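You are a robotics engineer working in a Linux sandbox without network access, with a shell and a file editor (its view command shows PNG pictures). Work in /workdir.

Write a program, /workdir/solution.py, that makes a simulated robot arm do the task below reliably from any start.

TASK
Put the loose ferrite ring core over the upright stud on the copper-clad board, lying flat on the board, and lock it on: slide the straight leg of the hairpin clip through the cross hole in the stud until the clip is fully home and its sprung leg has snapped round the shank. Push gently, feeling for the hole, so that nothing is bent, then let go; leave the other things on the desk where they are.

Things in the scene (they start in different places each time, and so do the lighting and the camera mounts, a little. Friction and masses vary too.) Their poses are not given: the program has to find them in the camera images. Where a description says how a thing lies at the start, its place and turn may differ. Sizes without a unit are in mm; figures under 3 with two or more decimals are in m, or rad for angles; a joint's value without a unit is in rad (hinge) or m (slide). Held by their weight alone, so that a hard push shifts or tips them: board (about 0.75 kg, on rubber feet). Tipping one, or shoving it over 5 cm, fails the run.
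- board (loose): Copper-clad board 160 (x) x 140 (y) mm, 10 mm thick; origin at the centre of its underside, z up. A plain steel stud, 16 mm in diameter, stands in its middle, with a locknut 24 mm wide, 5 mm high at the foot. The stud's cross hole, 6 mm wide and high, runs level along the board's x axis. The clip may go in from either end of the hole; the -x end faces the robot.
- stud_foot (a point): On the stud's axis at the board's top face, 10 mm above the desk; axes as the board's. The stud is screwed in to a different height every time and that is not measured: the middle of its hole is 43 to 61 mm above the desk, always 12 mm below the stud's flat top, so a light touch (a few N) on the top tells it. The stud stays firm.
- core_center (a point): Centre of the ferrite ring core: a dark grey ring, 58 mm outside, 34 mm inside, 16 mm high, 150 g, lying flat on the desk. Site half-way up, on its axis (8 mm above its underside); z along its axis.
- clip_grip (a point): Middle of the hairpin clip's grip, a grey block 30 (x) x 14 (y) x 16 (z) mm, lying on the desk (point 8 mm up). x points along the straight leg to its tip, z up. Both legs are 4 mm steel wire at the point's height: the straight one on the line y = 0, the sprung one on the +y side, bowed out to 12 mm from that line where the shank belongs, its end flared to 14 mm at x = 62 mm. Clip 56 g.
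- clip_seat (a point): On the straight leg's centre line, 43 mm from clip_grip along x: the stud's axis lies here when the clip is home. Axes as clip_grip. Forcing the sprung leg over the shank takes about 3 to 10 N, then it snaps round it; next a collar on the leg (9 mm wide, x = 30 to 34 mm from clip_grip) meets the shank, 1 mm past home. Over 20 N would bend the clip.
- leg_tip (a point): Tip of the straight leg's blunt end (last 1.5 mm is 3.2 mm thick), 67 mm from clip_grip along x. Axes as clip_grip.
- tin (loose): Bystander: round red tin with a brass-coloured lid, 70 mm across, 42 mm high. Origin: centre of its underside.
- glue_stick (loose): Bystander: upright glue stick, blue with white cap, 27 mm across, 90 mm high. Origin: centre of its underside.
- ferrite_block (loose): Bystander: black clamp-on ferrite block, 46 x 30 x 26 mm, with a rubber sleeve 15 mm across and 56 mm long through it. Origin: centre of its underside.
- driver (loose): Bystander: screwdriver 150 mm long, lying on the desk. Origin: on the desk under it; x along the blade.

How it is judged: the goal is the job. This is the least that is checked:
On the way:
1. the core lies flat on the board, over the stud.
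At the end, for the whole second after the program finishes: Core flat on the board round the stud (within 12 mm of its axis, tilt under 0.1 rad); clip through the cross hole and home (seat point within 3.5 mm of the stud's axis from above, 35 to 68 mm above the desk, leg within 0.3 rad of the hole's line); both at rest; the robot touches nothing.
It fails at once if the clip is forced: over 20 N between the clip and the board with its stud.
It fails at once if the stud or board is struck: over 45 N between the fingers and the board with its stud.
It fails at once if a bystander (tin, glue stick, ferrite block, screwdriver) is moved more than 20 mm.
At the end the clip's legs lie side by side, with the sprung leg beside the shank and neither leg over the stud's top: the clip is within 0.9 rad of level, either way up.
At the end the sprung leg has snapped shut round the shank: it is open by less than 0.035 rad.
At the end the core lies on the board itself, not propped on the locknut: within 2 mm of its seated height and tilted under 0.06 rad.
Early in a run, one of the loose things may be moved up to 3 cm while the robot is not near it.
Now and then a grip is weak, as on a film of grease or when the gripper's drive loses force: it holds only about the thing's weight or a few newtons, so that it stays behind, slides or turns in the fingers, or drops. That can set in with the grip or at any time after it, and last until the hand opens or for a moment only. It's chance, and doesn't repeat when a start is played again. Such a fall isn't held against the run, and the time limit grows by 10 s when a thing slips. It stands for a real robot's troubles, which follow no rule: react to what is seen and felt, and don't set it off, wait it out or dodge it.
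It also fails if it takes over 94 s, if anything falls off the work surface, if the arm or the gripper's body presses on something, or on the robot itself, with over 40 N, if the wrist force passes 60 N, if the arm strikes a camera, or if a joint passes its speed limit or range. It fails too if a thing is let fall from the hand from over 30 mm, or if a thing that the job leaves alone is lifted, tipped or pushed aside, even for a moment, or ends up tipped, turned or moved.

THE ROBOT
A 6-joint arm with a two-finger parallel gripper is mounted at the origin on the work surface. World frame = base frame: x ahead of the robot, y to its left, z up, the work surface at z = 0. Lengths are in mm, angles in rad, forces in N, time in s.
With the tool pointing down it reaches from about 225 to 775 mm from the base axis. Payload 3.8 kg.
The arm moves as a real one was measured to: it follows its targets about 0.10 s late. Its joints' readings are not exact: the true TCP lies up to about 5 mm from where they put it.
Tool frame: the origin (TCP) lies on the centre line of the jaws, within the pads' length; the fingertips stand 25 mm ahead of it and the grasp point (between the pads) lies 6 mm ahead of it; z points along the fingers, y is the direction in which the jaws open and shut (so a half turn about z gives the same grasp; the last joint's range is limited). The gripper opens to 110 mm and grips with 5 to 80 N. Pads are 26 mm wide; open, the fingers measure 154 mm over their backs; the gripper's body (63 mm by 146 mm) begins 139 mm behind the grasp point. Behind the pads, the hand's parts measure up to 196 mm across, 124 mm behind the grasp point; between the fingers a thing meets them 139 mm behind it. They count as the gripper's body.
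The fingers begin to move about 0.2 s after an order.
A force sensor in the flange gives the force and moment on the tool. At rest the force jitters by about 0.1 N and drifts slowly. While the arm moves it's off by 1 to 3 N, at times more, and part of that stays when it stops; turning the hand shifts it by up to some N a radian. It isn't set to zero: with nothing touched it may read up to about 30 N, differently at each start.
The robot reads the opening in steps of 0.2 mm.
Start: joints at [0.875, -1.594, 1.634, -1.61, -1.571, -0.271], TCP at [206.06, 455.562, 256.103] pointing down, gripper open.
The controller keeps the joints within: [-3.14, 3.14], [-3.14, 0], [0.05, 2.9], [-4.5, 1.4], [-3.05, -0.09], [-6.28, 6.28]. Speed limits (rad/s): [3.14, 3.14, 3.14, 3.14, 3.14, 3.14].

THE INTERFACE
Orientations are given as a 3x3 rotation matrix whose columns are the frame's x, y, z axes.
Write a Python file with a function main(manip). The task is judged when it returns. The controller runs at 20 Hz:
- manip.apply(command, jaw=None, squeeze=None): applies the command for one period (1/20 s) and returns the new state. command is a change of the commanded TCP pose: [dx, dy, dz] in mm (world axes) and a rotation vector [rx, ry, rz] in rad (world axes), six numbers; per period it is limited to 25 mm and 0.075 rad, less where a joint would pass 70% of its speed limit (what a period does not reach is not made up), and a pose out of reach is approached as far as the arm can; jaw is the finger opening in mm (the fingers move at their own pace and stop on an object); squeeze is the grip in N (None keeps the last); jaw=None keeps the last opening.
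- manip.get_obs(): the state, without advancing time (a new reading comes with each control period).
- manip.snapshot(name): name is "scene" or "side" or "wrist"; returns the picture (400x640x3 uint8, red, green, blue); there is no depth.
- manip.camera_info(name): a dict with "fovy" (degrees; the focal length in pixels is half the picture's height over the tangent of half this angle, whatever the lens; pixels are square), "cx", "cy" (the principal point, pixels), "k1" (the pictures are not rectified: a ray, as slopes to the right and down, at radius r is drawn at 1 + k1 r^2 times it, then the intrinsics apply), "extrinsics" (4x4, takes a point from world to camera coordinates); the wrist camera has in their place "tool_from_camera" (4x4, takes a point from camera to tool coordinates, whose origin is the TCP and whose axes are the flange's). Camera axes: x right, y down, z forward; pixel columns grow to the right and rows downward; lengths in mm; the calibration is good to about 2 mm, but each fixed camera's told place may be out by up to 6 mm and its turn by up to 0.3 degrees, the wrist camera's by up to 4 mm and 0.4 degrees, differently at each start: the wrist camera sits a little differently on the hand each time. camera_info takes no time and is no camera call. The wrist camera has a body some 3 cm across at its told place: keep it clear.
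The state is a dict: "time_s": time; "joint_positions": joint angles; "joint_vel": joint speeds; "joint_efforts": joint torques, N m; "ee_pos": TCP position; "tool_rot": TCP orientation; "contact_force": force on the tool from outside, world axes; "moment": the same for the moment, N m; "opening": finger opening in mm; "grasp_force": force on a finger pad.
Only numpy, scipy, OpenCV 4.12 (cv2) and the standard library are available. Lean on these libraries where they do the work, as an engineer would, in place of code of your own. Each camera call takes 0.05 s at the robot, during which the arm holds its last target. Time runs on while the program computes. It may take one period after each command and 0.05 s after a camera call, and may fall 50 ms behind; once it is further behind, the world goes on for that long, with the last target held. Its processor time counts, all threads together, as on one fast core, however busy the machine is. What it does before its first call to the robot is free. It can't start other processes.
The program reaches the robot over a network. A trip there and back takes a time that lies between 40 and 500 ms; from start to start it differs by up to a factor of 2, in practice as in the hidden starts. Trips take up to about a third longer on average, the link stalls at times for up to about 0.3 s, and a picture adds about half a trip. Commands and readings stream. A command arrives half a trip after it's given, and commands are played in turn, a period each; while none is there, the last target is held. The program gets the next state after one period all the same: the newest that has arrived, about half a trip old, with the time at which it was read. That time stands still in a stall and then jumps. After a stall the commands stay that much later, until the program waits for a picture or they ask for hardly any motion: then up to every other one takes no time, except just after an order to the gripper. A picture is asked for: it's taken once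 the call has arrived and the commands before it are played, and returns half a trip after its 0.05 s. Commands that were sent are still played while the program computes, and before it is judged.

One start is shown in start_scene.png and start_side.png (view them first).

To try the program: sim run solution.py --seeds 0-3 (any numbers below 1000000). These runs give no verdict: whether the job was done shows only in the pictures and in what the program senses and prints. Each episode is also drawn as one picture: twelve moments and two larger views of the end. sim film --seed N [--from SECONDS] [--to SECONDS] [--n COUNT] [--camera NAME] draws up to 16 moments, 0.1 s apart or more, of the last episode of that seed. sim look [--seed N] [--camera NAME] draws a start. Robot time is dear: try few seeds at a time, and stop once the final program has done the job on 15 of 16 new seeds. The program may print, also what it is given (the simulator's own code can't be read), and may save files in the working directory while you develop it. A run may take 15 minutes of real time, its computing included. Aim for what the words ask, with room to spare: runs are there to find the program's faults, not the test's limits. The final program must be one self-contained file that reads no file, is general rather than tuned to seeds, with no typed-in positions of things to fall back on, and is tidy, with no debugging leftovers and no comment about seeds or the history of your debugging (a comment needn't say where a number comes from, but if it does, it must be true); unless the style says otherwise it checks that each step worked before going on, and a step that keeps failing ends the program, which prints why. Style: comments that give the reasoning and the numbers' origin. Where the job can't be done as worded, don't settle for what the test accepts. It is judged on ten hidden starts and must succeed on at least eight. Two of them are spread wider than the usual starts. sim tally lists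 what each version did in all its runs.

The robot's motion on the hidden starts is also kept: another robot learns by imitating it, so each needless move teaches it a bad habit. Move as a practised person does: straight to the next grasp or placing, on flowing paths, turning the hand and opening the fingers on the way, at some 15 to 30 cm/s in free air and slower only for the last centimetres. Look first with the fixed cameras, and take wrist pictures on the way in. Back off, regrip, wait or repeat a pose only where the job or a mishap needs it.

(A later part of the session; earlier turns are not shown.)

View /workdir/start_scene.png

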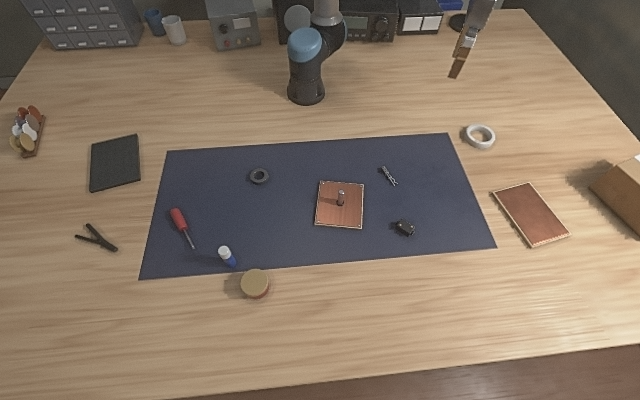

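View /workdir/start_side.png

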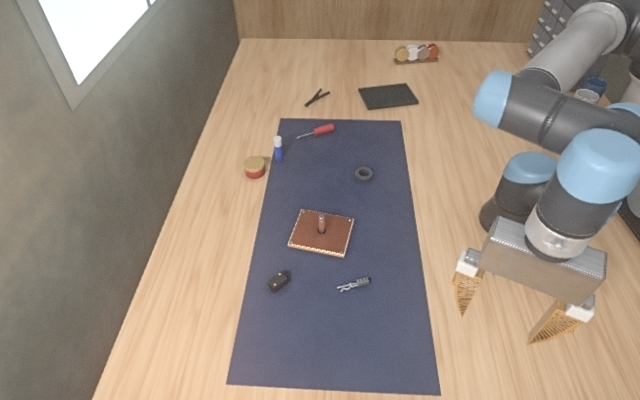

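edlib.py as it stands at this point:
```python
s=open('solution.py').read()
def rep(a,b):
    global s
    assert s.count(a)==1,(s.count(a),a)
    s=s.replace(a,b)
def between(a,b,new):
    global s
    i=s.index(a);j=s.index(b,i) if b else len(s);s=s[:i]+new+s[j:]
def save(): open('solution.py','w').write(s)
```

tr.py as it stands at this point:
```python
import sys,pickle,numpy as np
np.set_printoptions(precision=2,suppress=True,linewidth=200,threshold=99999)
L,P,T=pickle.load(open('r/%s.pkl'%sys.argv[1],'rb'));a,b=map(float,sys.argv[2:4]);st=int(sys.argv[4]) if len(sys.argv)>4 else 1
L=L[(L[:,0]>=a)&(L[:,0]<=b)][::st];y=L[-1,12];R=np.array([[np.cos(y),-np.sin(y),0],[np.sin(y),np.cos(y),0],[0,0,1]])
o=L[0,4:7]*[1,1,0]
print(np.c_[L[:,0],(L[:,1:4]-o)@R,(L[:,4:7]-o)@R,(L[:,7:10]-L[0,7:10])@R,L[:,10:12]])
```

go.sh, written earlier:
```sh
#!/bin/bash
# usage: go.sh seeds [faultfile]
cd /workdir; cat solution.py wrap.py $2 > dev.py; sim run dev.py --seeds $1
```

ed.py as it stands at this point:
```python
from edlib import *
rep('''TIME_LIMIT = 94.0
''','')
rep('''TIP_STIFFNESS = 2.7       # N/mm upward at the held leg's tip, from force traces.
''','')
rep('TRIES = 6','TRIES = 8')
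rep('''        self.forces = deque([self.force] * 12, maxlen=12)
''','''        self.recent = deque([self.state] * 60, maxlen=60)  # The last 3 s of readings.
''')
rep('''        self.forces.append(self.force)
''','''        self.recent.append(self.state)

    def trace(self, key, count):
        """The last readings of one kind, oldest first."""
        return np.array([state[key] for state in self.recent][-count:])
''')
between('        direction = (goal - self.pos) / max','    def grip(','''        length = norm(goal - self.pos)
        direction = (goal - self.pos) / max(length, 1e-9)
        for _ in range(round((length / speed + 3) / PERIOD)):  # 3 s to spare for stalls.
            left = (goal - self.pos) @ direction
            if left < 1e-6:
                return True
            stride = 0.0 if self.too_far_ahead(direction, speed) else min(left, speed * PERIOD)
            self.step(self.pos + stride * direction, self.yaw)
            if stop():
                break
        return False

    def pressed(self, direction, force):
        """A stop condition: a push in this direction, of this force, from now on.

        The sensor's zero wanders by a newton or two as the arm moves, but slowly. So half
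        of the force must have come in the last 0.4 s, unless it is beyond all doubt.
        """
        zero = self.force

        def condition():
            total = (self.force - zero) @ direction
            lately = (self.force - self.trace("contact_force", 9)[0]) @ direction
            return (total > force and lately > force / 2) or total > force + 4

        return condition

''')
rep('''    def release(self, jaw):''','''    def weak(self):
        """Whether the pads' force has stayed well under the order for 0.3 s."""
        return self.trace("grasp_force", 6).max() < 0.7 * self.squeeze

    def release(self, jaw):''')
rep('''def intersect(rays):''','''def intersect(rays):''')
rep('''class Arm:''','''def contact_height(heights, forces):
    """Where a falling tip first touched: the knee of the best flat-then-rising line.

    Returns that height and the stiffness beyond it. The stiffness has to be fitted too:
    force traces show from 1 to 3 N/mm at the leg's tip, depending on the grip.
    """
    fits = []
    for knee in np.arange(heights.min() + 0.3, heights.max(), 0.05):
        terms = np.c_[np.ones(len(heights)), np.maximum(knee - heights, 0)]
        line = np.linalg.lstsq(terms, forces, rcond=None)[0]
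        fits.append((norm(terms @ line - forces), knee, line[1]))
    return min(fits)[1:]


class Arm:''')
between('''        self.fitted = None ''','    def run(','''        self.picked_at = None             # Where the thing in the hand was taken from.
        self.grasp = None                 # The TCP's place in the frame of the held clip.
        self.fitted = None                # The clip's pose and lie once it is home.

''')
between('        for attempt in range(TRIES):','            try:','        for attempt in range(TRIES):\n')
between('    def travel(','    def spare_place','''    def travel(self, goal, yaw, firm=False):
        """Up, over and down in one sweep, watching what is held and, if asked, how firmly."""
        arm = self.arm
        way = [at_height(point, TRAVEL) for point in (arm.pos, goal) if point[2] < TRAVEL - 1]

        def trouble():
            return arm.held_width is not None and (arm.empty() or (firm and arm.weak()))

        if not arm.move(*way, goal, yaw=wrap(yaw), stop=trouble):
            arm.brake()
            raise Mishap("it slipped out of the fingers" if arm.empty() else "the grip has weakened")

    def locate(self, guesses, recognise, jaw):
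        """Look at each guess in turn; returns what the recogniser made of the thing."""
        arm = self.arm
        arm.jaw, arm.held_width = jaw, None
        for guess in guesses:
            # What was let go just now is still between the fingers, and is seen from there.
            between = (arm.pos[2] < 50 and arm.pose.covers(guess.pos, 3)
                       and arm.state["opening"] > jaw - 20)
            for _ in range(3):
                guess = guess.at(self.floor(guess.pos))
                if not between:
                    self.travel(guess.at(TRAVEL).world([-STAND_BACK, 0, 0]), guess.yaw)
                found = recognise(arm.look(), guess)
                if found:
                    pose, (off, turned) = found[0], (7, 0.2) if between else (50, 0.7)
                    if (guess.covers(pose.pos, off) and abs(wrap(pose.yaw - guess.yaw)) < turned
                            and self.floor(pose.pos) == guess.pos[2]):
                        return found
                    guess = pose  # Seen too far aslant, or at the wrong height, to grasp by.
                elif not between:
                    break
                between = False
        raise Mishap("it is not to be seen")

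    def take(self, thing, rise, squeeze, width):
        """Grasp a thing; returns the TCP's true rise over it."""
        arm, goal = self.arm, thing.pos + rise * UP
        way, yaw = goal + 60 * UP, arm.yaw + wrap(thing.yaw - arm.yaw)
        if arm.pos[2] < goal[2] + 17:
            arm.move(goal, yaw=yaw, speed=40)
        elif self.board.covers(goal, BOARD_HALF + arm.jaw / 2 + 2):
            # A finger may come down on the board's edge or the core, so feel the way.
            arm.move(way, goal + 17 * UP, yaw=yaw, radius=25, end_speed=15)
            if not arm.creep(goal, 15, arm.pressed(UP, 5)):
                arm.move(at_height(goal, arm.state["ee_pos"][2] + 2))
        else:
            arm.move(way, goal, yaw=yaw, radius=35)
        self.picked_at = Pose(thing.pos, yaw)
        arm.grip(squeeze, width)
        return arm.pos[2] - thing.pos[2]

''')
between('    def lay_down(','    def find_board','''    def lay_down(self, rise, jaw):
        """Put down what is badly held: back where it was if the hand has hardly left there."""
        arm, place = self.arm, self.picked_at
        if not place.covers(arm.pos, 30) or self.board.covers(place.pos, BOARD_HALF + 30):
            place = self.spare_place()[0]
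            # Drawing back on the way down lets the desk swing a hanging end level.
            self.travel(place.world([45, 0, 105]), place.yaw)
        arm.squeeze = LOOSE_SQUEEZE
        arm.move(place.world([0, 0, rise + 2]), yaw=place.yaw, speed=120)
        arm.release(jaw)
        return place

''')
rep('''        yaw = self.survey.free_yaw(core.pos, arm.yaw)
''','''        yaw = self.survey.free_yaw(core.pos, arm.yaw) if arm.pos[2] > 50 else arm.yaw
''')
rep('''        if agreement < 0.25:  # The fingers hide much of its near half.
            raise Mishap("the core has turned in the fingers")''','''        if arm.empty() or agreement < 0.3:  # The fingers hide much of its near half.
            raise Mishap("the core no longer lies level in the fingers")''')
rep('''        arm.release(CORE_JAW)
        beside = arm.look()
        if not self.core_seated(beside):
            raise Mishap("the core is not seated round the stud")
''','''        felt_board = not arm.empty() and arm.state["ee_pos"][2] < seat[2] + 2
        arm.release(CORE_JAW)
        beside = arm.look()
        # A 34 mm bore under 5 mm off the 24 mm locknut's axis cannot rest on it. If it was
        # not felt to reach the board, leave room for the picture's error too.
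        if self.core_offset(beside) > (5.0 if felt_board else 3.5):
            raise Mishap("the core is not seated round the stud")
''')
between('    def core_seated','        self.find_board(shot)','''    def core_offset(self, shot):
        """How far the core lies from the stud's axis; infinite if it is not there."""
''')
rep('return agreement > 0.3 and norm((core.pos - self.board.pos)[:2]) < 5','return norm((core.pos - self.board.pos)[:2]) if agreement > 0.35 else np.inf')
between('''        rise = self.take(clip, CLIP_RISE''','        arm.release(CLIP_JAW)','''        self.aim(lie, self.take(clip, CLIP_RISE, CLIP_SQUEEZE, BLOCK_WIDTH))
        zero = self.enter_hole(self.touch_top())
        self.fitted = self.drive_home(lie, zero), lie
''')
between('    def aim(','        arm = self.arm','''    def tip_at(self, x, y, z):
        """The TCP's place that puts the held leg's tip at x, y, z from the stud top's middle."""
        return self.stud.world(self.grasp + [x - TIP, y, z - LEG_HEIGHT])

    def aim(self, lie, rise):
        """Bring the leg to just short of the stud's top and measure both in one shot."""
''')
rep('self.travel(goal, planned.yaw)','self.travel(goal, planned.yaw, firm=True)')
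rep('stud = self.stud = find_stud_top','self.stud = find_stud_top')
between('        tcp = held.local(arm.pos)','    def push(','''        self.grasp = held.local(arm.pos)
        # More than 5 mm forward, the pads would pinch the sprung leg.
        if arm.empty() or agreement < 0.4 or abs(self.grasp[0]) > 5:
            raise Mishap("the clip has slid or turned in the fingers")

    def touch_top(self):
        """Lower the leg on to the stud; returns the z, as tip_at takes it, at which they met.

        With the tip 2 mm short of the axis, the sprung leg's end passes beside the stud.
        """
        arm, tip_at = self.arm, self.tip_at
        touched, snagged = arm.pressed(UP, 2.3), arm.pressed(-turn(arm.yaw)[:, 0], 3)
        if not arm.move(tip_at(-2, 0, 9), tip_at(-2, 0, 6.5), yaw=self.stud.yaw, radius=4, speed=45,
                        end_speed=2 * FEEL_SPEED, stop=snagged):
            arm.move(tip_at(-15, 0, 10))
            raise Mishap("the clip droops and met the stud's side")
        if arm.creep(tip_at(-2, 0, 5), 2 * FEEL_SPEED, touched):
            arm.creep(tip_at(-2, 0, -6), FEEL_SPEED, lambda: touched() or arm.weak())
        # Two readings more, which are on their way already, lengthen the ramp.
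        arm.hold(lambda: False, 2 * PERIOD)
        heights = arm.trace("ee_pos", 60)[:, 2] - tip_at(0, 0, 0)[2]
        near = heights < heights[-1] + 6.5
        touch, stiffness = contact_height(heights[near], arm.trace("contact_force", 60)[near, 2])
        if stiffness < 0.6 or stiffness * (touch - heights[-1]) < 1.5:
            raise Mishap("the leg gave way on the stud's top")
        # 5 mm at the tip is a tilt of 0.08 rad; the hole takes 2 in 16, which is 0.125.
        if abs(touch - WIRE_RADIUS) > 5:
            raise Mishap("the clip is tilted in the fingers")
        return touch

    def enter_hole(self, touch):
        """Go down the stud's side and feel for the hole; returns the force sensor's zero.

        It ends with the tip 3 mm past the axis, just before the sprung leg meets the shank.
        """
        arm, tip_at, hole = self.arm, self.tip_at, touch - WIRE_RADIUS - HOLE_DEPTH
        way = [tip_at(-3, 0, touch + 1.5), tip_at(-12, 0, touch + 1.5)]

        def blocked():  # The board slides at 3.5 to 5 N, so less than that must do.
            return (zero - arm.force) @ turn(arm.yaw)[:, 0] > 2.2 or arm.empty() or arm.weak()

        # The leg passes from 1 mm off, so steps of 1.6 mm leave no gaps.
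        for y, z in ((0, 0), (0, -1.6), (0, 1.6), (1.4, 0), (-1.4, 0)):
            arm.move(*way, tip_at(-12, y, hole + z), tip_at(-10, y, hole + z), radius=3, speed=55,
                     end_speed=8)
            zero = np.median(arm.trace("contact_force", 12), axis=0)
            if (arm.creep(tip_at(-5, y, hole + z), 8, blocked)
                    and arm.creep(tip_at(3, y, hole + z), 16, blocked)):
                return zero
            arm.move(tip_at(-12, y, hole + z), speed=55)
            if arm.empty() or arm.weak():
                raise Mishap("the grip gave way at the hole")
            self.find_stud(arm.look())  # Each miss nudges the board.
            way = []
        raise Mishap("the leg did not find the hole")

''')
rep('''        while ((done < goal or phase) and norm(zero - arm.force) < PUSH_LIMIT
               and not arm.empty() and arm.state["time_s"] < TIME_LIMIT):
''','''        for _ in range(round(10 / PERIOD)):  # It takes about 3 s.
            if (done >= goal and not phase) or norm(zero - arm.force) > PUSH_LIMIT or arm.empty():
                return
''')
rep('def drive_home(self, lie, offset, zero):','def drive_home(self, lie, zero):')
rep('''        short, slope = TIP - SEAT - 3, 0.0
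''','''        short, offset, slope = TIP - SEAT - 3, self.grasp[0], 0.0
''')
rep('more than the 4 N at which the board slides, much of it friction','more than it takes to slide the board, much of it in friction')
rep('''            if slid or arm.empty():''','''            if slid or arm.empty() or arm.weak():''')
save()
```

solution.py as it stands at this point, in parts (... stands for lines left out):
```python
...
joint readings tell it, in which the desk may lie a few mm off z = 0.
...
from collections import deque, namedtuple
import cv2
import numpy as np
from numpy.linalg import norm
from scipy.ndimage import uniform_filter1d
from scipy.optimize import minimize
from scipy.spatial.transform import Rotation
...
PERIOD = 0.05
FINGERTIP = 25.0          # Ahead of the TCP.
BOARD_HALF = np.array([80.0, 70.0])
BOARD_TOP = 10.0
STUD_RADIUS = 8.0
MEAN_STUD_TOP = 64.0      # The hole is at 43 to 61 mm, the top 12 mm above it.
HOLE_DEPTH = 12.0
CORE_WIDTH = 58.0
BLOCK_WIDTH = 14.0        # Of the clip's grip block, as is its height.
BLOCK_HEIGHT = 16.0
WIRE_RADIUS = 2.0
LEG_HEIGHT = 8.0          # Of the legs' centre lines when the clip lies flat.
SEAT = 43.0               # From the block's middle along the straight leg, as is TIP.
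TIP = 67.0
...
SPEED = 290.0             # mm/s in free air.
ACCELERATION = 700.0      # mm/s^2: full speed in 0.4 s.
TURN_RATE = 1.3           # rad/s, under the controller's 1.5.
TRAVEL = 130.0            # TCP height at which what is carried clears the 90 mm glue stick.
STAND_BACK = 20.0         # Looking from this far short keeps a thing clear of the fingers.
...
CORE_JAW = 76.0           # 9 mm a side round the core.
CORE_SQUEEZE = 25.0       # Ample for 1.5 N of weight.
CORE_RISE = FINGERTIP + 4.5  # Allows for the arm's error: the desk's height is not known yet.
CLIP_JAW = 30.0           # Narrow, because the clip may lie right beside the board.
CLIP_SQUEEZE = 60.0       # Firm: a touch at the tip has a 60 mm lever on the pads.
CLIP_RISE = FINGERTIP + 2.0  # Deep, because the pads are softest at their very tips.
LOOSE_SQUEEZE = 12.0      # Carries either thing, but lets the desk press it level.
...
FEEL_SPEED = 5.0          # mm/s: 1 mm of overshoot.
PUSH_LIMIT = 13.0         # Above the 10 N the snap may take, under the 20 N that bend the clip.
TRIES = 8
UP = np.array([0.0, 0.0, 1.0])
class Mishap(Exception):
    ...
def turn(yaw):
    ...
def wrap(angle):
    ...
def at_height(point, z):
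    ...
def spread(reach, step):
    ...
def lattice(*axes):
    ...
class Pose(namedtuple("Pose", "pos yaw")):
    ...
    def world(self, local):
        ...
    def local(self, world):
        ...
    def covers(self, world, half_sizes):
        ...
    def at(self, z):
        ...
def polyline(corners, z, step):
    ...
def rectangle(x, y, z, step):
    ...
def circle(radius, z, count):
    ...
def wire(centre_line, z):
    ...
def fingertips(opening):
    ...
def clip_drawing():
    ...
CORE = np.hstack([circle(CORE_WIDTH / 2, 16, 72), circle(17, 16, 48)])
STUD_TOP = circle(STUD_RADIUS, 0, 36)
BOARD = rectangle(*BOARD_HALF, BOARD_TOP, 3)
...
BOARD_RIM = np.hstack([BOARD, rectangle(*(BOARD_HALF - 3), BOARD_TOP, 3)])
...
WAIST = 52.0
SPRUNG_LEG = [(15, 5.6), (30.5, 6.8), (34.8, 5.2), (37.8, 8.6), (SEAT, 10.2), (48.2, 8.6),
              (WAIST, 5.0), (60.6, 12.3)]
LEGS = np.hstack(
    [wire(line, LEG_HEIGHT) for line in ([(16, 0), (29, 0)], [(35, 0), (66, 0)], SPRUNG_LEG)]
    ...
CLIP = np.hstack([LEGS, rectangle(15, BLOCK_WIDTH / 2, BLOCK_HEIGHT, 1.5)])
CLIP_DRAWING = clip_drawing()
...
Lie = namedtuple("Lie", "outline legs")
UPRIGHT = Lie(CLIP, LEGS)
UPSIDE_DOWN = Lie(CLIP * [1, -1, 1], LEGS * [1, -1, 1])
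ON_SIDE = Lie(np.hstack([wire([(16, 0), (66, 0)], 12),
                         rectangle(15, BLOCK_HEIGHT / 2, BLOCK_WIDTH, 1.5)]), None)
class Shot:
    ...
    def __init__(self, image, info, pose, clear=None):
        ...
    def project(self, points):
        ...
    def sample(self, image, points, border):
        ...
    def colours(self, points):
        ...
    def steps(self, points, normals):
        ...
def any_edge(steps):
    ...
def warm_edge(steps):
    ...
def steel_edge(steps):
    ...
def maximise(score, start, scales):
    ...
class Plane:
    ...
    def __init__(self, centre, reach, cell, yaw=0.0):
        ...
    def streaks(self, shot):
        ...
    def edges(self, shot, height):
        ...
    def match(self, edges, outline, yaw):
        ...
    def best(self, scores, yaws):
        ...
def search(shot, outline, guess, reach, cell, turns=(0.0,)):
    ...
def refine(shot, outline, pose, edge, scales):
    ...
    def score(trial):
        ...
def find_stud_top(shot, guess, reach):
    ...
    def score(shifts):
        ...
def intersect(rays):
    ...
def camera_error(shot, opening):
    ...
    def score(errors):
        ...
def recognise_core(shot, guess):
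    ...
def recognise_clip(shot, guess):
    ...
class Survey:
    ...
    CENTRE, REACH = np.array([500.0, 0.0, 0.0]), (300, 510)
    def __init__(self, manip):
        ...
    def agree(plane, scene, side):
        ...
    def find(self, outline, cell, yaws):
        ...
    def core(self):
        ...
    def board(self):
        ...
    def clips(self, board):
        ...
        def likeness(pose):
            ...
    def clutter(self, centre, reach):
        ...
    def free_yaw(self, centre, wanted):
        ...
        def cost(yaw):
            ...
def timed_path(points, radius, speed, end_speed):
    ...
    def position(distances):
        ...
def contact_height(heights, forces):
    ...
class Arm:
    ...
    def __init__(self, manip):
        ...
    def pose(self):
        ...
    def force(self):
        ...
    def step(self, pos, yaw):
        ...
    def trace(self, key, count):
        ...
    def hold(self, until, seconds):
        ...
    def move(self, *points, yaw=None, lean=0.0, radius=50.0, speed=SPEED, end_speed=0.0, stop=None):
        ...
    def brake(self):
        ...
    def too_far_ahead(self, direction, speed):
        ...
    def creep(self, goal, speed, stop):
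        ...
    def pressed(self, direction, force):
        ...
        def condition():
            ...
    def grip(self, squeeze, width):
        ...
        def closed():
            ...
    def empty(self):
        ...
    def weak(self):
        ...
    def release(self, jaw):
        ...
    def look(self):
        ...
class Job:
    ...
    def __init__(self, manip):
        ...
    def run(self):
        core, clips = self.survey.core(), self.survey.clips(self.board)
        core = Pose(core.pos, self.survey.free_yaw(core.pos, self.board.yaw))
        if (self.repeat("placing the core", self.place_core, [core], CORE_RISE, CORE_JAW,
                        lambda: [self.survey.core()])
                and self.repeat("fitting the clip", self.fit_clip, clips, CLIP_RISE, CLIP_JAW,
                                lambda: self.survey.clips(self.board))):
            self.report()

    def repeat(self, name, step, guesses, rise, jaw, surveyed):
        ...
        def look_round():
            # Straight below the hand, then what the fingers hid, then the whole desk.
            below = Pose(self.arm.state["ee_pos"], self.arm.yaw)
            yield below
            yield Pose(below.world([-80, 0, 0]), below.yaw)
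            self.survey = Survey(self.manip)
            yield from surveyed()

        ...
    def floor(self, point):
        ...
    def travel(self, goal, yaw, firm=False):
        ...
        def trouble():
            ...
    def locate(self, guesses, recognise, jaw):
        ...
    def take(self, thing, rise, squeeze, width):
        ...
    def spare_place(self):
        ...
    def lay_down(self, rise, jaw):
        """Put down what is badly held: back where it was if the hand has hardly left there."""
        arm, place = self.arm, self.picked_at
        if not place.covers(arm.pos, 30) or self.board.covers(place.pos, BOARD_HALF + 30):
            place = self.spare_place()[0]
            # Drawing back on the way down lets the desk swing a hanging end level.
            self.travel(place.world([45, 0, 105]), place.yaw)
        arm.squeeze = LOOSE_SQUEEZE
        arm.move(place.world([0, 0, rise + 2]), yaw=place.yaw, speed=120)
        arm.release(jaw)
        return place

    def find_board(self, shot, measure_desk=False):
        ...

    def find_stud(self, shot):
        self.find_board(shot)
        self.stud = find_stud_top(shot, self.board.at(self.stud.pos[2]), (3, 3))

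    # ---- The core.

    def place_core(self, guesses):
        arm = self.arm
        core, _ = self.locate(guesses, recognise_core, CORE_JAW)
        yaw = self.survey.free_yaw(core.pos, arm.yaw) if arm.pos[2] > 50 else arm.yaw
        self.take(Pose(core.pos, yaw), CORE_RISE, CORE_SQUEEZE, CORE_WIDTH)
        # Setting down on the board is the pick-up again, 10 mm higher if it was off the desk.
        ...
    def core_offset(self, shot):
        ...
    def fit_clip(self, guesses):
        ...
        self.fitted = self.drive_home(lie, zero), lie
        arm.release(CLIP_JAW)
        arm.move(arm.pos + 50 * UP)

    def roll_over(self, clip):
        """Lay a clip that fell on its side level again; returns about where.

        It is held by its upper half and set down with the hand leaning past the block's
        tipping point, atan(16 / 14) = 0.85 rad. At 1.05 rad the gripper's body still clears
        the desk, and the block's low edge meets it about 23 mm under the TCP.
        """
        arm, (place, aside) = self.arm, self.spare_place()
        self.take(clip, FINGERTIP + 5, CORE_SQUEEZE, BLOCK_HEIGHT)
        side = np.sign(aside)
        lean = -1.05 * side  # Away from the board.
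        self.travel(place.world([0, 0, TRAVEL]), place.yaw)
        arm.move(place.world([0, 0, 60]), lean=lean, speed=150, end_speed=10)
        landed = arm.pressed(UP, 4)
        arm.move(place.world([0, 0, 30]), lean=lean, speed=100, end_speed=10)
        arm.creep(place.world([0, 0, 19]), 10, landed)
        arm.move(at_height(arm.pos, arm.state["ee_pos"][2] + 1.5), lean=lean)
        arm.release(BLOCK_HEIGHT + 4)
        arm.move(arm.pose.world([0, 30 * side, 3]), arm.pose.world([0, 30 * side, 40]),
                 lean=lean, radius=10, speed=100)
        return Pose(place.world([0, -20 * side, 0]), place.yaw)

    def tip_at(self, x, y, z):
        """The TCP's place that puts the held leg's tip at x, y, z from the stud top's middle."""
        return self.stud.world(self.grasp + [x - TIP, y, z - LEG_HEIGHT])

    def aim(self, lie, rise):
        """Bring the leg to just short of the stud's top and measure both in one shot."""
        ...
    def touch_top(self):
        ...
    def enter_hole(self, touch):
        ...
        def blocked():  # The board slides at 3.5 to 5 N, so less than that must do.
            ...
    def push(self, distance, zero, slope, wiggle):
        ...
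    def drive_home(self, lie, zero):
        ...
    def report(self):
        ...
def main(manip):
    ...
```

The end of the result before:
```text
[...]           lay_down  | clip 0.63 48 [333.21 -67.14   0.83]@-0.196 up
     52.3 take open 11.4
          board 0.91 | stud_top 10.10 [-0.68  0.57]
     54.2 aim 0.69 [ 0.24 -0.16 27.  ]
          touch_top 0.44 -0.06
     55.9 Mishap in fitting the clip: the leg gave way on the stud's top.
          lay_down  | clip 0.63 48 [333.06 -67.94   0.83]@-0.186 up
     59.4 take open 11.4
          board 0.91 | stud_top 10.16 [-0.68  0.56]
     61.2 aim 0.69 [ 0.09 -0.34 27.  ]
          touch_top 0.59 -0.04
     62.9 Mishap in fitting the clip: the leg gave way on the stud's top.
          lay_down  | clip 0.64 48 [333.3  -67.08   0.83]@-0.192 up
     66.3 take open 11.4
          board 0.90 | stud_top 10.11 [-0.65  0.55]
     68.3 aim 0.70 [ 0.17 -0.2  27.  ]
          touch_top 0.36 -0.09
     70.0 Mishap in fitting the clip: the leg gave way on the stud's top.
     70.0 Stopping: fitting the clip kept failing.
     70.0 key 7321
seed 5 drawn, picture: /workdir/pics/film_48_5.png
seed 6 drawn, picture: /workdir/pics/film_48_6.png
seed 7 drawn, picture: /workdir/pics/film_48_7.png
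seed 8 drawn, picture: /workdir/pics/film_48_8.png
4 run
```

```bash
cd /workdir; cat > ed.py <<'E'
from edlib import *
between('''        if arm.creep(tip_at(-2, 0, 5), 2''','''            raise Mishap("the leg gave way''','''        ramp = []

        def felt():
            ramp.append((arm.state["ee_pos"][2] - tip_at(0, 0, 0)[2], arm.force[2]))
            return touched() or arm.weak()

        if arm.creep(tip_at(-2, 0, 5), 2 * FEEL_SPEED, felt):
            arm.creep(tip_at(-2, 0, -6), FEEL_SPEED, felt)
        for _ in range(2):  # Two readings more, on their way already, lengthen the ramp.
            arm.step(arm.pos, arm.yaw)
            felt()
        heights, forces = np.array(ramp).T
        near = heights < heights[-1] + 7
        touch, stiffness = contact_height(heights[near], forces[near])
        if arm.weak() or stiffness < 0.45 or stiffness * (touch - heights[-1]) < 1.5:
''')
rep('np.arange(heights.min() + 0.3, heights.max(), 0.05)','np.linspace(heights.min(), heights.max(), 120)')
rep('from 1 to 3 N/mm','from 0.7 to 3.5 N/mm')
rep('deque([self.state] * 60, maxlen=60)  # The last 3 s of readings.','deque([self.state] * 12, maxlen=12)')
rep('''        self.aim(lie, self.take(clip, CLIP_RISE, CLIP_SQUEEZE, BLOCK_WIDTH))
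''','''        rise = self.take(clip, CLIP_RISE, CLIP_SQUEEZE, BLOCK_WIDTH)
        if self.floor(clip.world([TIP - 5, 0, 0])) > self.floor(clip.pos):
            raise Mishap("the clip lay tilted, with its legs on the board")
        self.aim(lie, rise)
''')
save()
E
python3 ed.py; cat > f3.py <<'E'
_PLAN={7321:[('fit_clip','touch_top',1,'drop')],
 9518:[('fit_clip','travel',24,'drop'),('fit_clip','push',1,'weak')],
 13813:[('place_core','travel',20,'drop'),('fit_clip','travel',30,'drop')],
 7362:[('fit_clip','enter_hole',10,'drop')]}
E
cat fl.py >> f3.py; ./go.sh 0-2,8 f3.py
```

```text
seed 0: ran (27.39 s, 1.12 s of it while the program computed)
  peaks (forces smoothed over 0.04 s; joint_speed as a share of its limit): {'wrist_N': 13.46, 'joint_speed': 0.25}
  printed:
          camera_error [-2.3   0.02 -0.43] | core 0.92 [ 541.18 -206.62    0.  ]@-0.400
      5.3 take open 55.4
          board 0.73 | stud_top 6.67 [-0.95 -0.2 ] | board 0.55 | core_offset 0.56 [-1.05  2.87] | stud_top 7.68 [-1.81 -2.28]
      9.9 place_core 0.57 [573.86  46.26   2.95]@-0.411 top 68.8 land -1.0
          clip 0.73 48 [514.19 293.42   2.95]@0.443 up
     13.2 take open 11.4
     14.4 FAULT drop [501.49 117.71 129.58]
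          board 0.91 | stud_top 9.27 [-0.54 -0.81]
     15.2 aim 0.23 [-4.2  -1.29 27.  ]
     15.2 Mishap in fitting the clip: the clip has slid or turned in the fingers.
          clip 0.65 48 [477.46 108.79   2.95]@-0.502 down
     17.4 take open 11.4
     17.4 Mishap in fitting the clip: the clip lay tilted, with its legs on the board.
          lay_down  | clip 0.72 48 [477.9  107.83   2.95]@-0.493 down
     19.0 take open 11.4
     19.0 Mishap in fitting the clip: the clip lay tilted, with its legs on the board.
          lay_down  | clip 0.75 48 [477.65 107.48   2.95]@-0.485 down
     20.4 take open 9.3
     20.4 Mishap in fitting the clip: the clip lay tilted, with its legs on the board.
          lay_down  | clip 0.71 48 [477.36 107.07   2.95]@-0.475 down
     21.8 take open 9.3
     21.8 Mishap in fitting the clip: the clip lay tilted, with its legs on the board.
          lay_down  | clip 0.71 48 [476.63 106.9    2.95]@-0.463 down
     23.2 take open 9.3
     23.2 Mishap in fitting the clip: the clip lay tilted, with its legs on the board.
          lay_down  | clip 0.69 48 [476.36 106.44   2.95]@-0.451 down
     24.6 take open 9.3
     24.6 Mishap in fitting the clip: the clip lay tilted, with its legs on the board.
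          lay_down  | clip 0.68 48 [476.16 105.63   2.95]@-0.443 down
     26.0 take open 9.3
     26.0 Mishap in fitting the clip: the clip lay tilted, with its legs on the board.
     26.0 Stopping: fitting the clip kept failing.
     26.0 key 9518
seed 1: ran (103.17 s, 12.53 s of it while the program computed)
  peaks (forces smoothed over 0.04 s; joint_speed as a share of its limit): {'wrist_N': 24.23, 'joint_speed': 0.4}
  printed:
          camera_error [-1.49 -2.83 -0.03] | core 0.89 [468.6  431.78   0.  ]@1.150
      4.1 take open 54.6
      5.0 FAULT drop [486.45 312.43 130.  ]
      5.9 place_core
      5.9 Mishap in placing the core: it slipped out of the fingers.
          core 0.85 [493.14 237.89  10.  ]@0.483 | core 0.91 [492.57 240.53   0.  ]@0.483
      9.9 take open 54.6
          board 0.70 | stud_top 5.90 [ 0.32 -0.74] | board 0.55 | core_offset 0.70 [1.28 0.57] | stud_top 7.16 [ 0.52 -0.99]
     14.2 place_core 0.43 [563.44 108.77   1.88]@0.427 top 62.3 land 1.6
          clip 0.70 48 [ 495.18 -151.05    1.88]@-0.453 up
     17.7 take open 9.3
     19.1 FAULT drop [488.93  70.24 111.89]
          board 0.94 | stud_top 9.09 [-0.19 -0.34]
     19.9 aim 0.18 [10.87 -3.2  27.  ]
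     19.9 Mishap in fitting the clip: the clip has slid or turned in the fingers.
          clip 0.45 120 | clip 0.62 120 [450.49  86.13   1.88]@0.685 side
     25.0 take open 13.1
          roll_over  | clip 0.66 120 [342.69 -39.13   1.88]@-0.359 side
     34.0 Mishap in fitting the clip: the clip still lies on its side.
          clip 0.66 120 [342.68 -37.84   1.88]@-0.359 side
     36.9 take open 12.7
          roll_over  | clip 0.62 120 [340.26 -37.12   1.88]@-0.238 side
     45.3 Mishap in fitting the clip: the clip still lies on its side.
          clip 0.62 120 [340.18 -35.78   1.88]@-0.239 side
     48.2 take open 12.7
          roll_over  | clip 0.62 120 [340.12 -37.21   1.88]@-0.237 side
     56.6 Mishap in fitting the clip: the clip still lies on its side.
          clip 0.62 120 [340.01 -35.85   1.88]@-0.239 side
     59.5 take open 12.7
          roll_over  | clip 0.62 120 [340.26 -37.13   1.88]@-0.239 side
     67.8 Mishap in fitting the clip: the clip still lies on its side.
          clip 0.61 120 [340.08 -35.8    1.88]@-0.240 side
     70.8 take open 12.7
          roll_over  | clip 0.61 120 [340.49 -37.04   1.88]@-0.243 side
     79.2 Mishap in fitting the clip: the clip still lies on its side.
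          clip 0.62 120 [340.06 -35.86   1.88]@-0.239 side
     82.2 take open 12.7
          roll_over  | clip 0.63 120 [340.15 -37.15   1.88]@-0.235 side
     90.5 Mishap in fitting the clip: the clip still lies on its side.
          clip 0.63 120 [340.32 -35.96   1.88]@-0.234 side
     93.5 take open 12.7
          roll_over  | clip 0.57 120 [340.31 -36.24   1.88]@-0.254 side
    101.8 Mishap in fitting the clip: the clip still lies on its side.
    101.8 Stopping: fitting the clip kept failing.
    101.8 key 13813
seed 2: ran (94.12 s, 11.75 s of it while the program computed)
  peaks (forces smoothed over 0.04 s; joint_speed as a share of its limit): {'wrist_N': 19.77, 'joint_speed': 0.38}
  printed:
          camera_error [-2.74 -0.16 -2.59] | core 0.94 [515.2  299.83   0.  ]@-0.400
      4.5 take open 54.4
          board 0.70 | stud_top 6.38 [-0.7   0.65] | board 0.56 | core_offset 0.57 [-1.41  2.68] | stud_top 6.20 [-0.57 -1.3 ]
      8.9 place_core 0.54 [552.91  76.03   2.86]@-0.350 top 66.4 land 0.9
          clip 0.73 48 [ 539.24 -103.19    2.86]@0.062 up
     12.2 take open 8.9
          board 0.92 | stud_top 9.45 [-0.36  0.01]
     14.3 aim 0.65 [ 1.   -0.02 27.  ]
          touch_top 1.58 1.00
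     16.7 FAULT drop [479.71 104.4   81.14]
          enter_hole 0 0
     17.5 Mishap in fitting the clip: the grip gave way at the hole.
          clip 0.44 120 | clip 0.65 120 [458.08 135.17   2.86]@-0.489 side
     22.7 take open 13.1
          roll_over  | clip 0.64 120 [341.03 -57.65   2.86]@-0.386 side
     31.9 Mishap in fitting the clip: the clip still lies on its side.
          clip 0.67 120 [341.15 -56.85   2.86]@-0.385 side
     34.9 take open 12.5
          roll_over  | clip 0.62 120 [338.18 -54.69   2.86]@-0.314 side
     43.4 Mishap in fitting the clip: the clip still lies on its side.
          clip 0.67 120 [338.31 -53.56   2.86]@-0.319 side
     46.5 take open 12.5
          roll_over 
     47.1 Mishap in fitting the clip: it slipped out of the fingers.
          clip 0.68 120 [338.7  -53.37   2.86]@-0.316 side
     50.1 take open 12.5
          roll_over  | clip 0.62 120 [337.65 -54.44   2.86]@-0.314 side
     58.5 Mishap in fitting the clip: the clip still lies on its side.
          clip 0.66 120 [338.08 -53.5    2.86]@-0.318 side
     61.5 take open 12.5
          roll_over  | clip 0.62 120 [338.17 -54.72   2.86]@-0.313 side
     70.0 Mishap in fitting the clip: the clip still lies on its side.
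          clip 0.67 120 [338.23 -53.56   2.86]@-0.319 side
     73.0 take open 12.5
          roll_over  | clip 0.62 120 [338.4  -54.59   2.86]@-0.318 side
     81.3 Mishap in fitting the clip: the clip still lies on its side.
          clip 0.67 120 [338.32 -53.57   2.86]@-0.320 side
     84.4 take open 12.5
          roll_over  | clip 0.63 120 [338.29 -54.68   2.86]@-0.318 side
     92.8 Mishap in fitting the clip: the clip still lies on its side.
     92.8 Stopping: fitting the clip kept failing.
     92.8 key 7362
seed 8: ran (52.88 s, 3.99 s of it while the program computed)
  peaks (forces smoothed over 0.04 s; joint_speed as a share of its limit): {'wrist_N': 20.9, 'joint_speed': 0.37}
  printed:
          camera_error [-0.66 -1.95  0.68] | core 0.92 [ 489.57 -114.86    0.  ]@0.300
      5.2 take open 54.8
          board 0.69 | stud_top 7.12 [-1.32  1.36] | board 0.56 | core_offset 0.61 [-0.56  2.12] | stud_top 4.39 [-2.63 -0.91]
      9.5 place_core 0.57 [548.46 111.2    0.54]@0.276 top 71.8 land -1.0
          clip 0.69 48 [359.68 405.96   0.54]@0.047 up
     13.2 take open 11.4
          board 0.89 | stud_top 10.02 [-0.59  0.47]
     15.6 aim 0.69 [-0.22 -0.16 27.  ]
     15.6 FAULT drop [469.56  88.87 101.3 ]
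          touch_top 8.23 -0.10
     16.2 Mishap in fitting the clip: the leg gave way on the stud's top.
          clip 0.46 120 | clip 0.59 120 [455.07  52.87   0.54]@0.568 side
     21.1 take open 13.9
          roll_over  | clip 0.67 120 [345.86 -59.84   0.54]@-0.267 side
     29.9 Mishap in fitting the clip: the clip still lies on its side.
          clip 0.62 120 [345.69 -58.9    0.54]@-0.268 side
     32.7 take open 13.7
          roll_over  | clip 0.75 48 [336.72 -52.34   0.54]@-0.128 down
     41.6 take open 11.4
          board 0.91 | stud_top 10.15 [-0.66  0.46]
     43.5 aim 0.68 [ 0.22  0.07 27.  ]
          touch_top 1.75 3.85 | enter_hole 0 0 | push 21.50 24.42 | board 0.59 | stud_top 7.77 [-0.63  0.53]
     50.2 drive_home 0 -1.53 0.22 0.55 board [-1.89 -0.78]
          board 0.70 | stud_top 7.12 [0.01 0.61]
     51.5 Done: the core is seated and the clip is home.
     51.5 report 0.53 [43.28  1.14]
     51.5 key 7321
seed 0 drawn, picture: /workdir/pics/film_52_0.png
seed 1 drawn, picture: /workdir/pics/film_52_1.png
seed 2 drawn, picture: /workdir/pics/film_52_2.png
seed 8 drawn, picture: /workdir/pics/film_52_8.png
4 run
```

```bash
cd /workdir; sim film --seed 1 --from 39.6 --to 43.4 --n 16 --camera wrist; python3 tr.py 13813 39.3 42.6 2
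```

```text
picture: /workdir/pics/part_2_1.png
[[ 39.33  -0.08   0.2   70.17   0.     0.    96.84   0.     0.     0.    12.74  24.99]
 [ 39.42  -0.08   0.2   63.13  -0.     0.03  84.45   0.21  -0.93  -1.42  12.74  24.99]
 [ 39.52  -0.08   0.2   61.08  -0.1    0.17  72.19   0.9   -1.37  -1.66  12.74  24.99]
 [ 39.62  -0.08   0.2   54.71  -0.17   0.27  64.56   1.27  -1.42  -1.34  12.74  24.99]
 [ 39.73  -0.08   0.2   45.17  -0.09   0.19  61.09   0.88  -1.08  -0.45  12.74  24.99]
 [ 39.83  -0.08   0.2   36.02  -0.02   0.1   55.18   0.18  -1.41  -0.31  12.74  24.99]
 [ 39.92  -0.08   0.2   31.88  -0.03   0.12  46.32   1.77  -1.98  -0.58  12.74  24.99]
 [ 40.02  -0.08   0.2   31.88  -0.09   0.18  37.58   1.42  -1.96  -1.95  12.74  24.99]
 [ 40.12  -0.08   0.2   31.38  -0.14   0.23  32.9    0.46  -1.06  -1.56  12.74  24.99]
 [ 40.23  -0.08   0.2   30.38  -0.12   0.22  31.95   0.63  -1.03  -0.78  12.74  24.99]
 [ 40.33  -0.08   0.2   29.38  -0.09   0.18  31.4    0.58  -1.08  -1.    12.74  24.99]
 [ 40.42  -0.08   0.2   28.38  -0.09   0.19  30.48   0.84  -0.96  -0.58  12.74  24.99]
 [ 40.52  -0.08   0.2   27.38  -0.08   0.18  29.48   0.97  -1.06  -1.08  12.74  24.99]
 [ 40.62  -0.08   0.2   26.38  -0.08   0.17  28.49   1.45  -1.16  -0.67  12.74  24.99]
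 [ 40.73  -0.08   0.2   25.38  -0.09   0.17  27.49   0.9   -1.54  -1.02  12.74  24.99]
 [ 40.83  -0.08   0.2   24.38  -0.09   0.17  26.49   1.27  -0.84  -0.71  12.74  24.99]
 [ 40.92  -0.08   0.2   23.38  -0.09   0.17  25.49   1.24  -1.03  -0.36  12.74  24.99]
 [ 41.02  -0.08   0.2   22.38  -0.09   0.16  24.48   1.24  -1.1   -0.66  12.74  24.99]
 [ 41.12  -0.08   0.2   21.38  -0.1    0.19  23.5    1.64  -1.18  -0.55  12.74  24.99]
 [ 41.23  -0.08   0.2   21.68  -0.09   0.18  22.49   1.19  -1.58  -0.54  12.74  24.99]
 [ 41.33  -0.08   0.2   24.49  -0.08   0.19  21.51   1.19  -1.38   1.7   12.74  24.99]
 [ 41.42  -0.08   0.2   24.49  -0.11   0.22  22.01   0.51  -1.43  -0.61  12.74  24.99]
 [ 41.52  -0.08   0.2   24.49  -0.07   0.15  23.94   0.81  -1.15  -0.57  12.74  24.99]
 [ 41.62  -0.08   0.2   24.49  -0.08   0.15  24.4    0.88  -1.16  -1.19  12.74  24.99]
 [ 41.73  -0.08   0.2   24.49  -0.09   0.16  24.46   0.66  -1.17  -0.77  18.34   0.18]
 [ 41.83  -0.08  -0.64  24.57  -0.08   0.18  24.49   0.75  -1.34  -0.43  19.88   0.  ]
 [ 41.92  -0.08  -7.27  25.23  -0.07   0.18  24.49   0.77  -1.38  -0.3   20.07   0.  ]
 [ 42.02  -0.08 -16.98  26.21  -0.14  -0.88  24.62   0.6    0.06  -0.79  20.07   0.  ]
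 [ 42.12  -0.08 -26.25  28.75  -0.16  -6.62  25.22   0.3   -0.88  -0.36  20.07   0.  ]
 [ 42.23  -0.08 -29.8   37.47  -0.08 -15.72  26.12   0.63  -1.49  -0.14  20.07   0.  ]
 [ 42.33  -0.08 -29.8   47.23  -0.08 -24.6   28.93   1.69  -1.52  -1.07  20.07   0.  ]
 [ 42.42  -0.08 -29.8   56.99  -0.05 -29.05  36.44   0.41  -1.65  -1.    20.07   0.  ]
 [ 42.52  -0.08 -29.8   63.65  -0.05 -29.78  45.93   1.73  -0.89  -0.93  20.07   0.  ]]
```

View /workdir/pics/part_2_1.png

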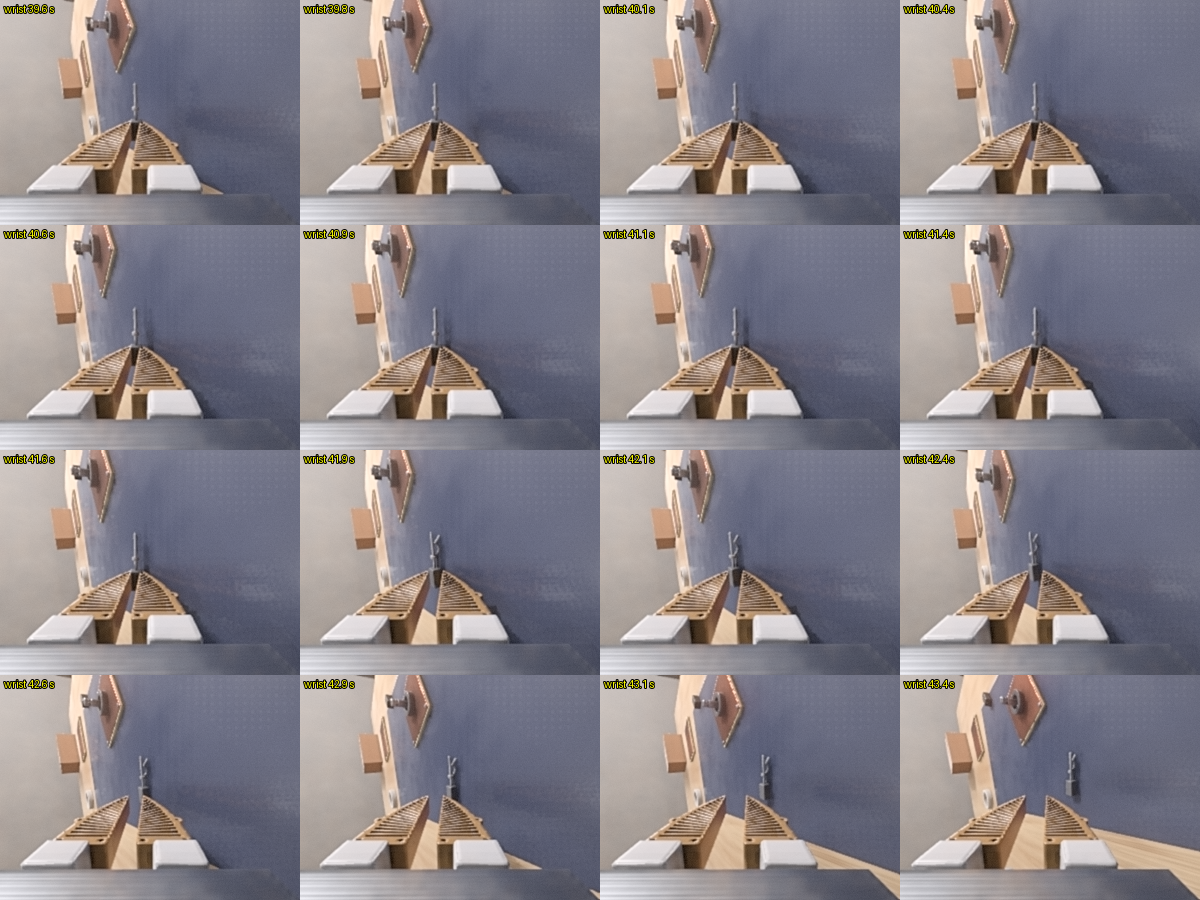

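```bash
cd /workdir; cat > ed.py <<'E'
from edlib import *
between('        It is held by its upper half','    def tip_at','''        It is set down with the hand leaning past the block's tipping point, which is at
        atan(16 / 14) = 0.85 rad. At 1.1 rad the gripper's body still clears the desk. The
        block juts 4 mm from the fingertips, and its low edge must be resting on the desk
        when they part and draw out from under it, or it topples back.
        """
        arm, (place, aside) = self.arm, self.spare_place()
        self.take(clip, FINGERTIP + 4, CORE_SQUEEZE, BLOCK_HEIGHT)
        side = np.sign(aside)
        lean = -1.1 * side  # Away from the board.
        self.travel(place.world([0, 0, TRAVEL]), place.yaw)
        arm.move(place.world([0, 0, 25]), lean=lean, speed=150, end_speed=FEEL_SPEED)
        arm.creep(place.world([0, 0, 23]), FEEL_SPEED, arm.empty)
        arm.creep(place.world([0, 0, 16]), FEEL_SPEED, arm.pressed(UP, 2.5))
        arm.release(BLOCK_HEIGHT + 2)
        arm.move(arm.pose.world([0, 25 * side, 1]), arm.pose.world([0, 25 * side, 40]),
                 lean=lean, radius=10, speed=80)
        return Pose(place.world([0, -18 * side, 0]), place.yaw)

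''')
rep('self.board.covers(place.pos, BOARD_HALF + 30)','self.board.covers(place.pos, BOARD_HALF + TIP)')
rep('''            # Straight below the hand, then what the fingers hid, then the whole desk.
            below = Pose(self.arm.state["ee_pos"], self.arm.yaw)
            yield below
            yield Pose(below.world([-80, 0, 0]), below.yaw)
''','''            # Below the hand, then what the fingers hid, then the whole desk. The fingers
            # hide what fell behind them, so from any height start a little further back.
            below = Pose(self.arm.state["ee_pos"], self.arm.yaw)
            for back in (25 if below.pos[2] > 50 else 0, 100):
                yield Pose(below.world([-back, 0, 0]), below.yaw)
''')
save()
E
python3 ed.py; cat solution.py > ex2.py; cat >> ex2.py <<'E'
def main(m):
    J=Job(m);a=J.arm;J.board=J.board.at(2.)
    g=J.survey.clips(J.board)[0].at(2.)
    a.jaw=76;J.travel(g.at(TRAVEL).world([-20,0,0]),g.yaw);a.hold(lambda:False,.3);a.look()
    sp=J.spare_place();print(sp)
    name=lambda l:['up','down','side'][[l is x for x in(UPRIGHT,UPSIDE_DOWN,ON_SIDE)].index(True)]
    for s in (1,1,1,-1,1,-1,-1,-1):
        c,l=J.locate([g],recognise_clip,30);print(round(a.state['time_s'],1),name(l),c.pos.round(1),'next',s)
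        b=np.arctan2(J.board.pos[1],J.board.pos[0])+.4*s
        J.spare_place=lambda:(Pose(turn(b)@[340,0,2],b),s)
        try: g=J.roll_over(c)
        except Mishap as e: print(e);g=Pose(a.pos,a.yaw)
    print(name(J.locate([g],recognise_clip,30)[1]))
E
sim run ex2.py --seeds 2
```

```text
seed 2: stopped at 44.58 s: the force at the wrist passed 60 N (44.58 s, 2.01 s of it while the program computed)
  peaks (forces smoothed over 0.04 s; joint_speed as a share of its limit): {'wrist_N': 60.41, 'joint_speed': 0.44}
  printed:
    (Pose(pos=array([ 324.74432413, -100.70314764,    2.        ]), yaw=np.float64(-0.3006967110292995)), -0.4)
    4.2 up [ 539.2 -103.1    2. ] next 1
    16.1 side [307.6 152.    2. ] next 1
    26.5 up [291. 154.   2.] next 1
    36.5 side [308.2 151.    2. ] next -1
seed 2 drawn, picture: /workdir/pics/film_53_2.png
1 run
```

```bash
cd /workdir; sim film --seed 2 --from 41.6 --to 44.6 --n 12 --camera scene; cp pics/film_53_2.png pics/m.png
```

View /workdir/pics/m.png

```text
picture: /workdir/pics/part_3_2.png
```

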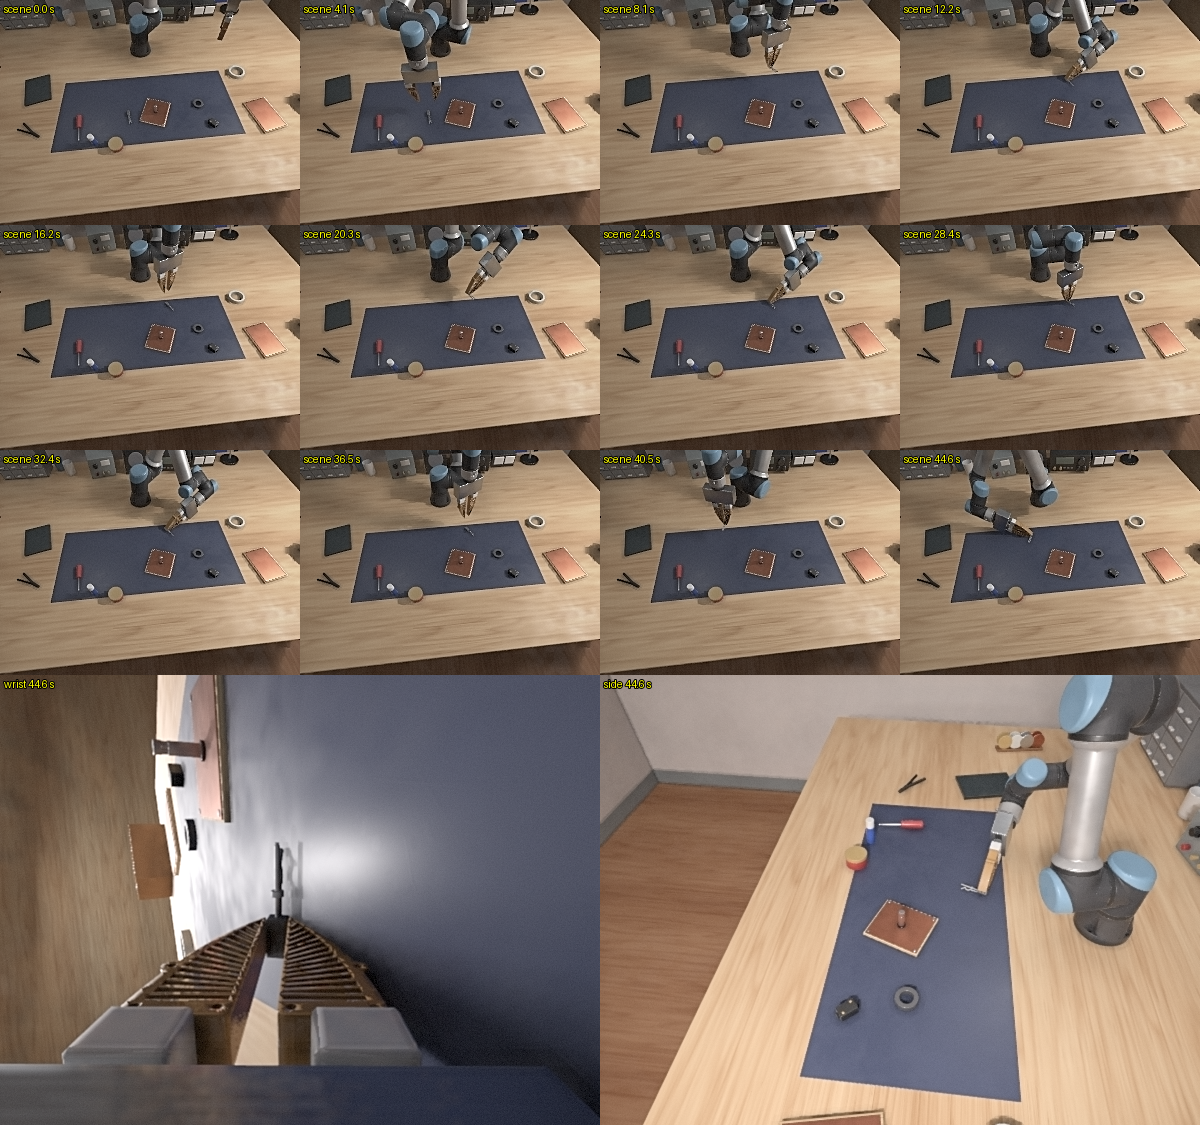

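```bash
cd /workdir; cat > ed.py <<'E'
from edlib import *
between('''        arm.move(place.world([0, 0, 25]), lean''','''        arm.release(BLOCK_HEIGHT + 2)''','''        arm.move(place.world([0, 0, 36]), lean=lean, speed=150)
        arm.hold(lambda: False, 0.3)  # Leaning shifts the force sensor's zero.
        arm.creep(place.world([0, 0, 16]), 1.5 * FEEL_SPEED, arm.pressed(UP, 2.5))
''')
rep('lean = -1.1 * side','lean = -1.0 * side');rep('At 1.1 rad','At 1 rad')
save()
E
python3 ed.py; cat solution.py > ex2.py; cat >> ex2.py <<'E'
def main(m):
    J=Job(m);a=J.arm;J.board=J.board.at(2.)
    g=J.survey.clips(J.board)[0].at(2.)
    a.jaw=76;J.travel(g.at(TRAVEL).world([-20,0,0]),g.yaw);a.hold(lambda:False,.3);a.look()
    np.set_printoptions(precision=1,suppress=True,linewidth=200)
    rel=a.release
    def release(j):
        rel(j);print('   z',a.trace('ee_pos',12)[:,2]-2);F=a.trace('contact_force',12)[:,2];print('   F',F-F[0],'M',(a.trace('moment',12)[4]-a.trace('moment',12)[0])*1000,a.trace('contact_force',12)[4]-a.trace('contact_force',12)[0])
    a.release=release
    name=lambda l:['up','down','side'][[l is x for x in(UPRIGHT,UPSIDE_DOWN,ON_SIDE)].index(True)]
    for s in (-1,-1,-1,1,1,-1,1,1):
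        c,l=J.locate([g],recognise_clip,30);print(round(a.state['time_s'],1),name(l),c.pos.round(1),'next',s)
        b=np.arctan2(J.board.pos[1],J.board.pos[0])+.4*s
        J.spare_place=lambda:(Pose(turn(b)@[340,0,2],b),s)
        try: g=J.roll_over(c)
        except Mishap as e: print(e);g=Pose(a.pos,a.yaw)
    print(name(J.locate([g],recognise_clip,30)[1]))
E
sim run ex2.py --seeds 2
```

```text
seed 2: ran (93.64 s, 5.89 s of it while the program computed)
  peaks (forces smoothed over 0.04 s; joint_speed as a share of its limit): {'wrist_N': 46.13, 'joint_speed': 0.45}
  printed:
    4.2 up [ 539.1 -103.1    2. ] next -1
       z [19.7 19.4 19.2 19.  18.8 18.7 18.6 18.6 18.5 18.6 19.  19.1]
       F [ 0.   5.4 11.7 17.6 22.2 26.2 27.7 28.5 15.4 38.1 42.7 43.8] M [ 5351.4 -1161.3   748.4] [-3.3 -3.7 22.2]
    15.0 side [330. -88.   2.] next -1
       z [21.1 20.8 20.5 20.3 20.1 19.9 19.8 19.8 19.8 19.5 19.5 19.6]
       F [ 0.   3.8  9.7 15.5 21.  26.4 29.3 30.5 30.3 10.  22.9 24.8] M [ 5245.7 -1163.    721.2] [-3.9 -3.9 21. ]
    25.7 down [328.9 -85.4   2. ] next -1
       z [21.6 21.3 20.9 20.6 20.2 19.9 19.7 19.6 19.6 19.6 19.3 19.6]
       F [ 0.   1.   1.5  1.7  2.4  5.9 11.  12.2 12.2  7.7  6.  15.9] M [ 661.8 -269.7  164.2] [0.  0.8 2.4]
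    35.6 side [324.6 -98.    2. ] next 1
       z [20.3 20.  19.8 19.5 19.3 19.1 19.  18.9 18.9 18.8 18.9 19. ]
       F [ 0.   2.   5.   7.8 10.3 13.5 15.4 16.1 16.1  5.8 17.3 19.9] M [-2932.4 -1010.7  -612.8] [-2.5 -0.2 10.3]
    47.2 side [306.3 153.9   2. ] next 1
       z [20.5 20.1 19.8 19.6 19.4 19.2 19.  18.9 18.9 18.9 18.8 19. ]
       F [ 0.   1.8  4.8  7.9 10.6 13.6 16.  16.9 17.3 11.3 16.5 20.5] M [-2717.5  -910.5  -570.1] [-2.7  0.2 10.6]
    57.9 side [306.2 154.3   2. ] next -1
       z [20.8 20.5 20.2 19.9 19.7 19.5 19.3 19.2 19.2 19.2 19.2 19.4]
       F [ 0.   1.2  4.7  9.9 14.7 20.  24.  25.5 25.9 15.9 27.8 31.6] M [3573.4 -907.8   91.1] [-1.  -1.8 14.7]
    69.4 side [328.6 -85.1   2. ] next 1
       z [20.4 20.1 19.8 19.6 19.4 19.2 19.  18.9 18.9 18.9 18.8 19. ]
       F [ 0.   1.5  4.4  7.7 10.7 13.5 16.1 17.1 17.3 11.  15.8 19.7] M [-2850.6  -957.4  -629.7] [-2.  -0.4 10.7]
    80.9 side [307.  153.6   2. ] next 1
       z [20.8 20.4 20.1 19.8 19.6 19.4 19.2 19.1 19.1 19.1 18.9 19.1]
       F [ 0.   0.2  1.9  4.8  7.8 10.1 12.6 13.4 13.6  8.2 10.9 15.4] M [-2046.2  -643.3  -468.8] [-2.1 -0.   7.8]
    side
seed 2 drawn, picture: /workdir/pics/film_54_2.png
1 run
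```

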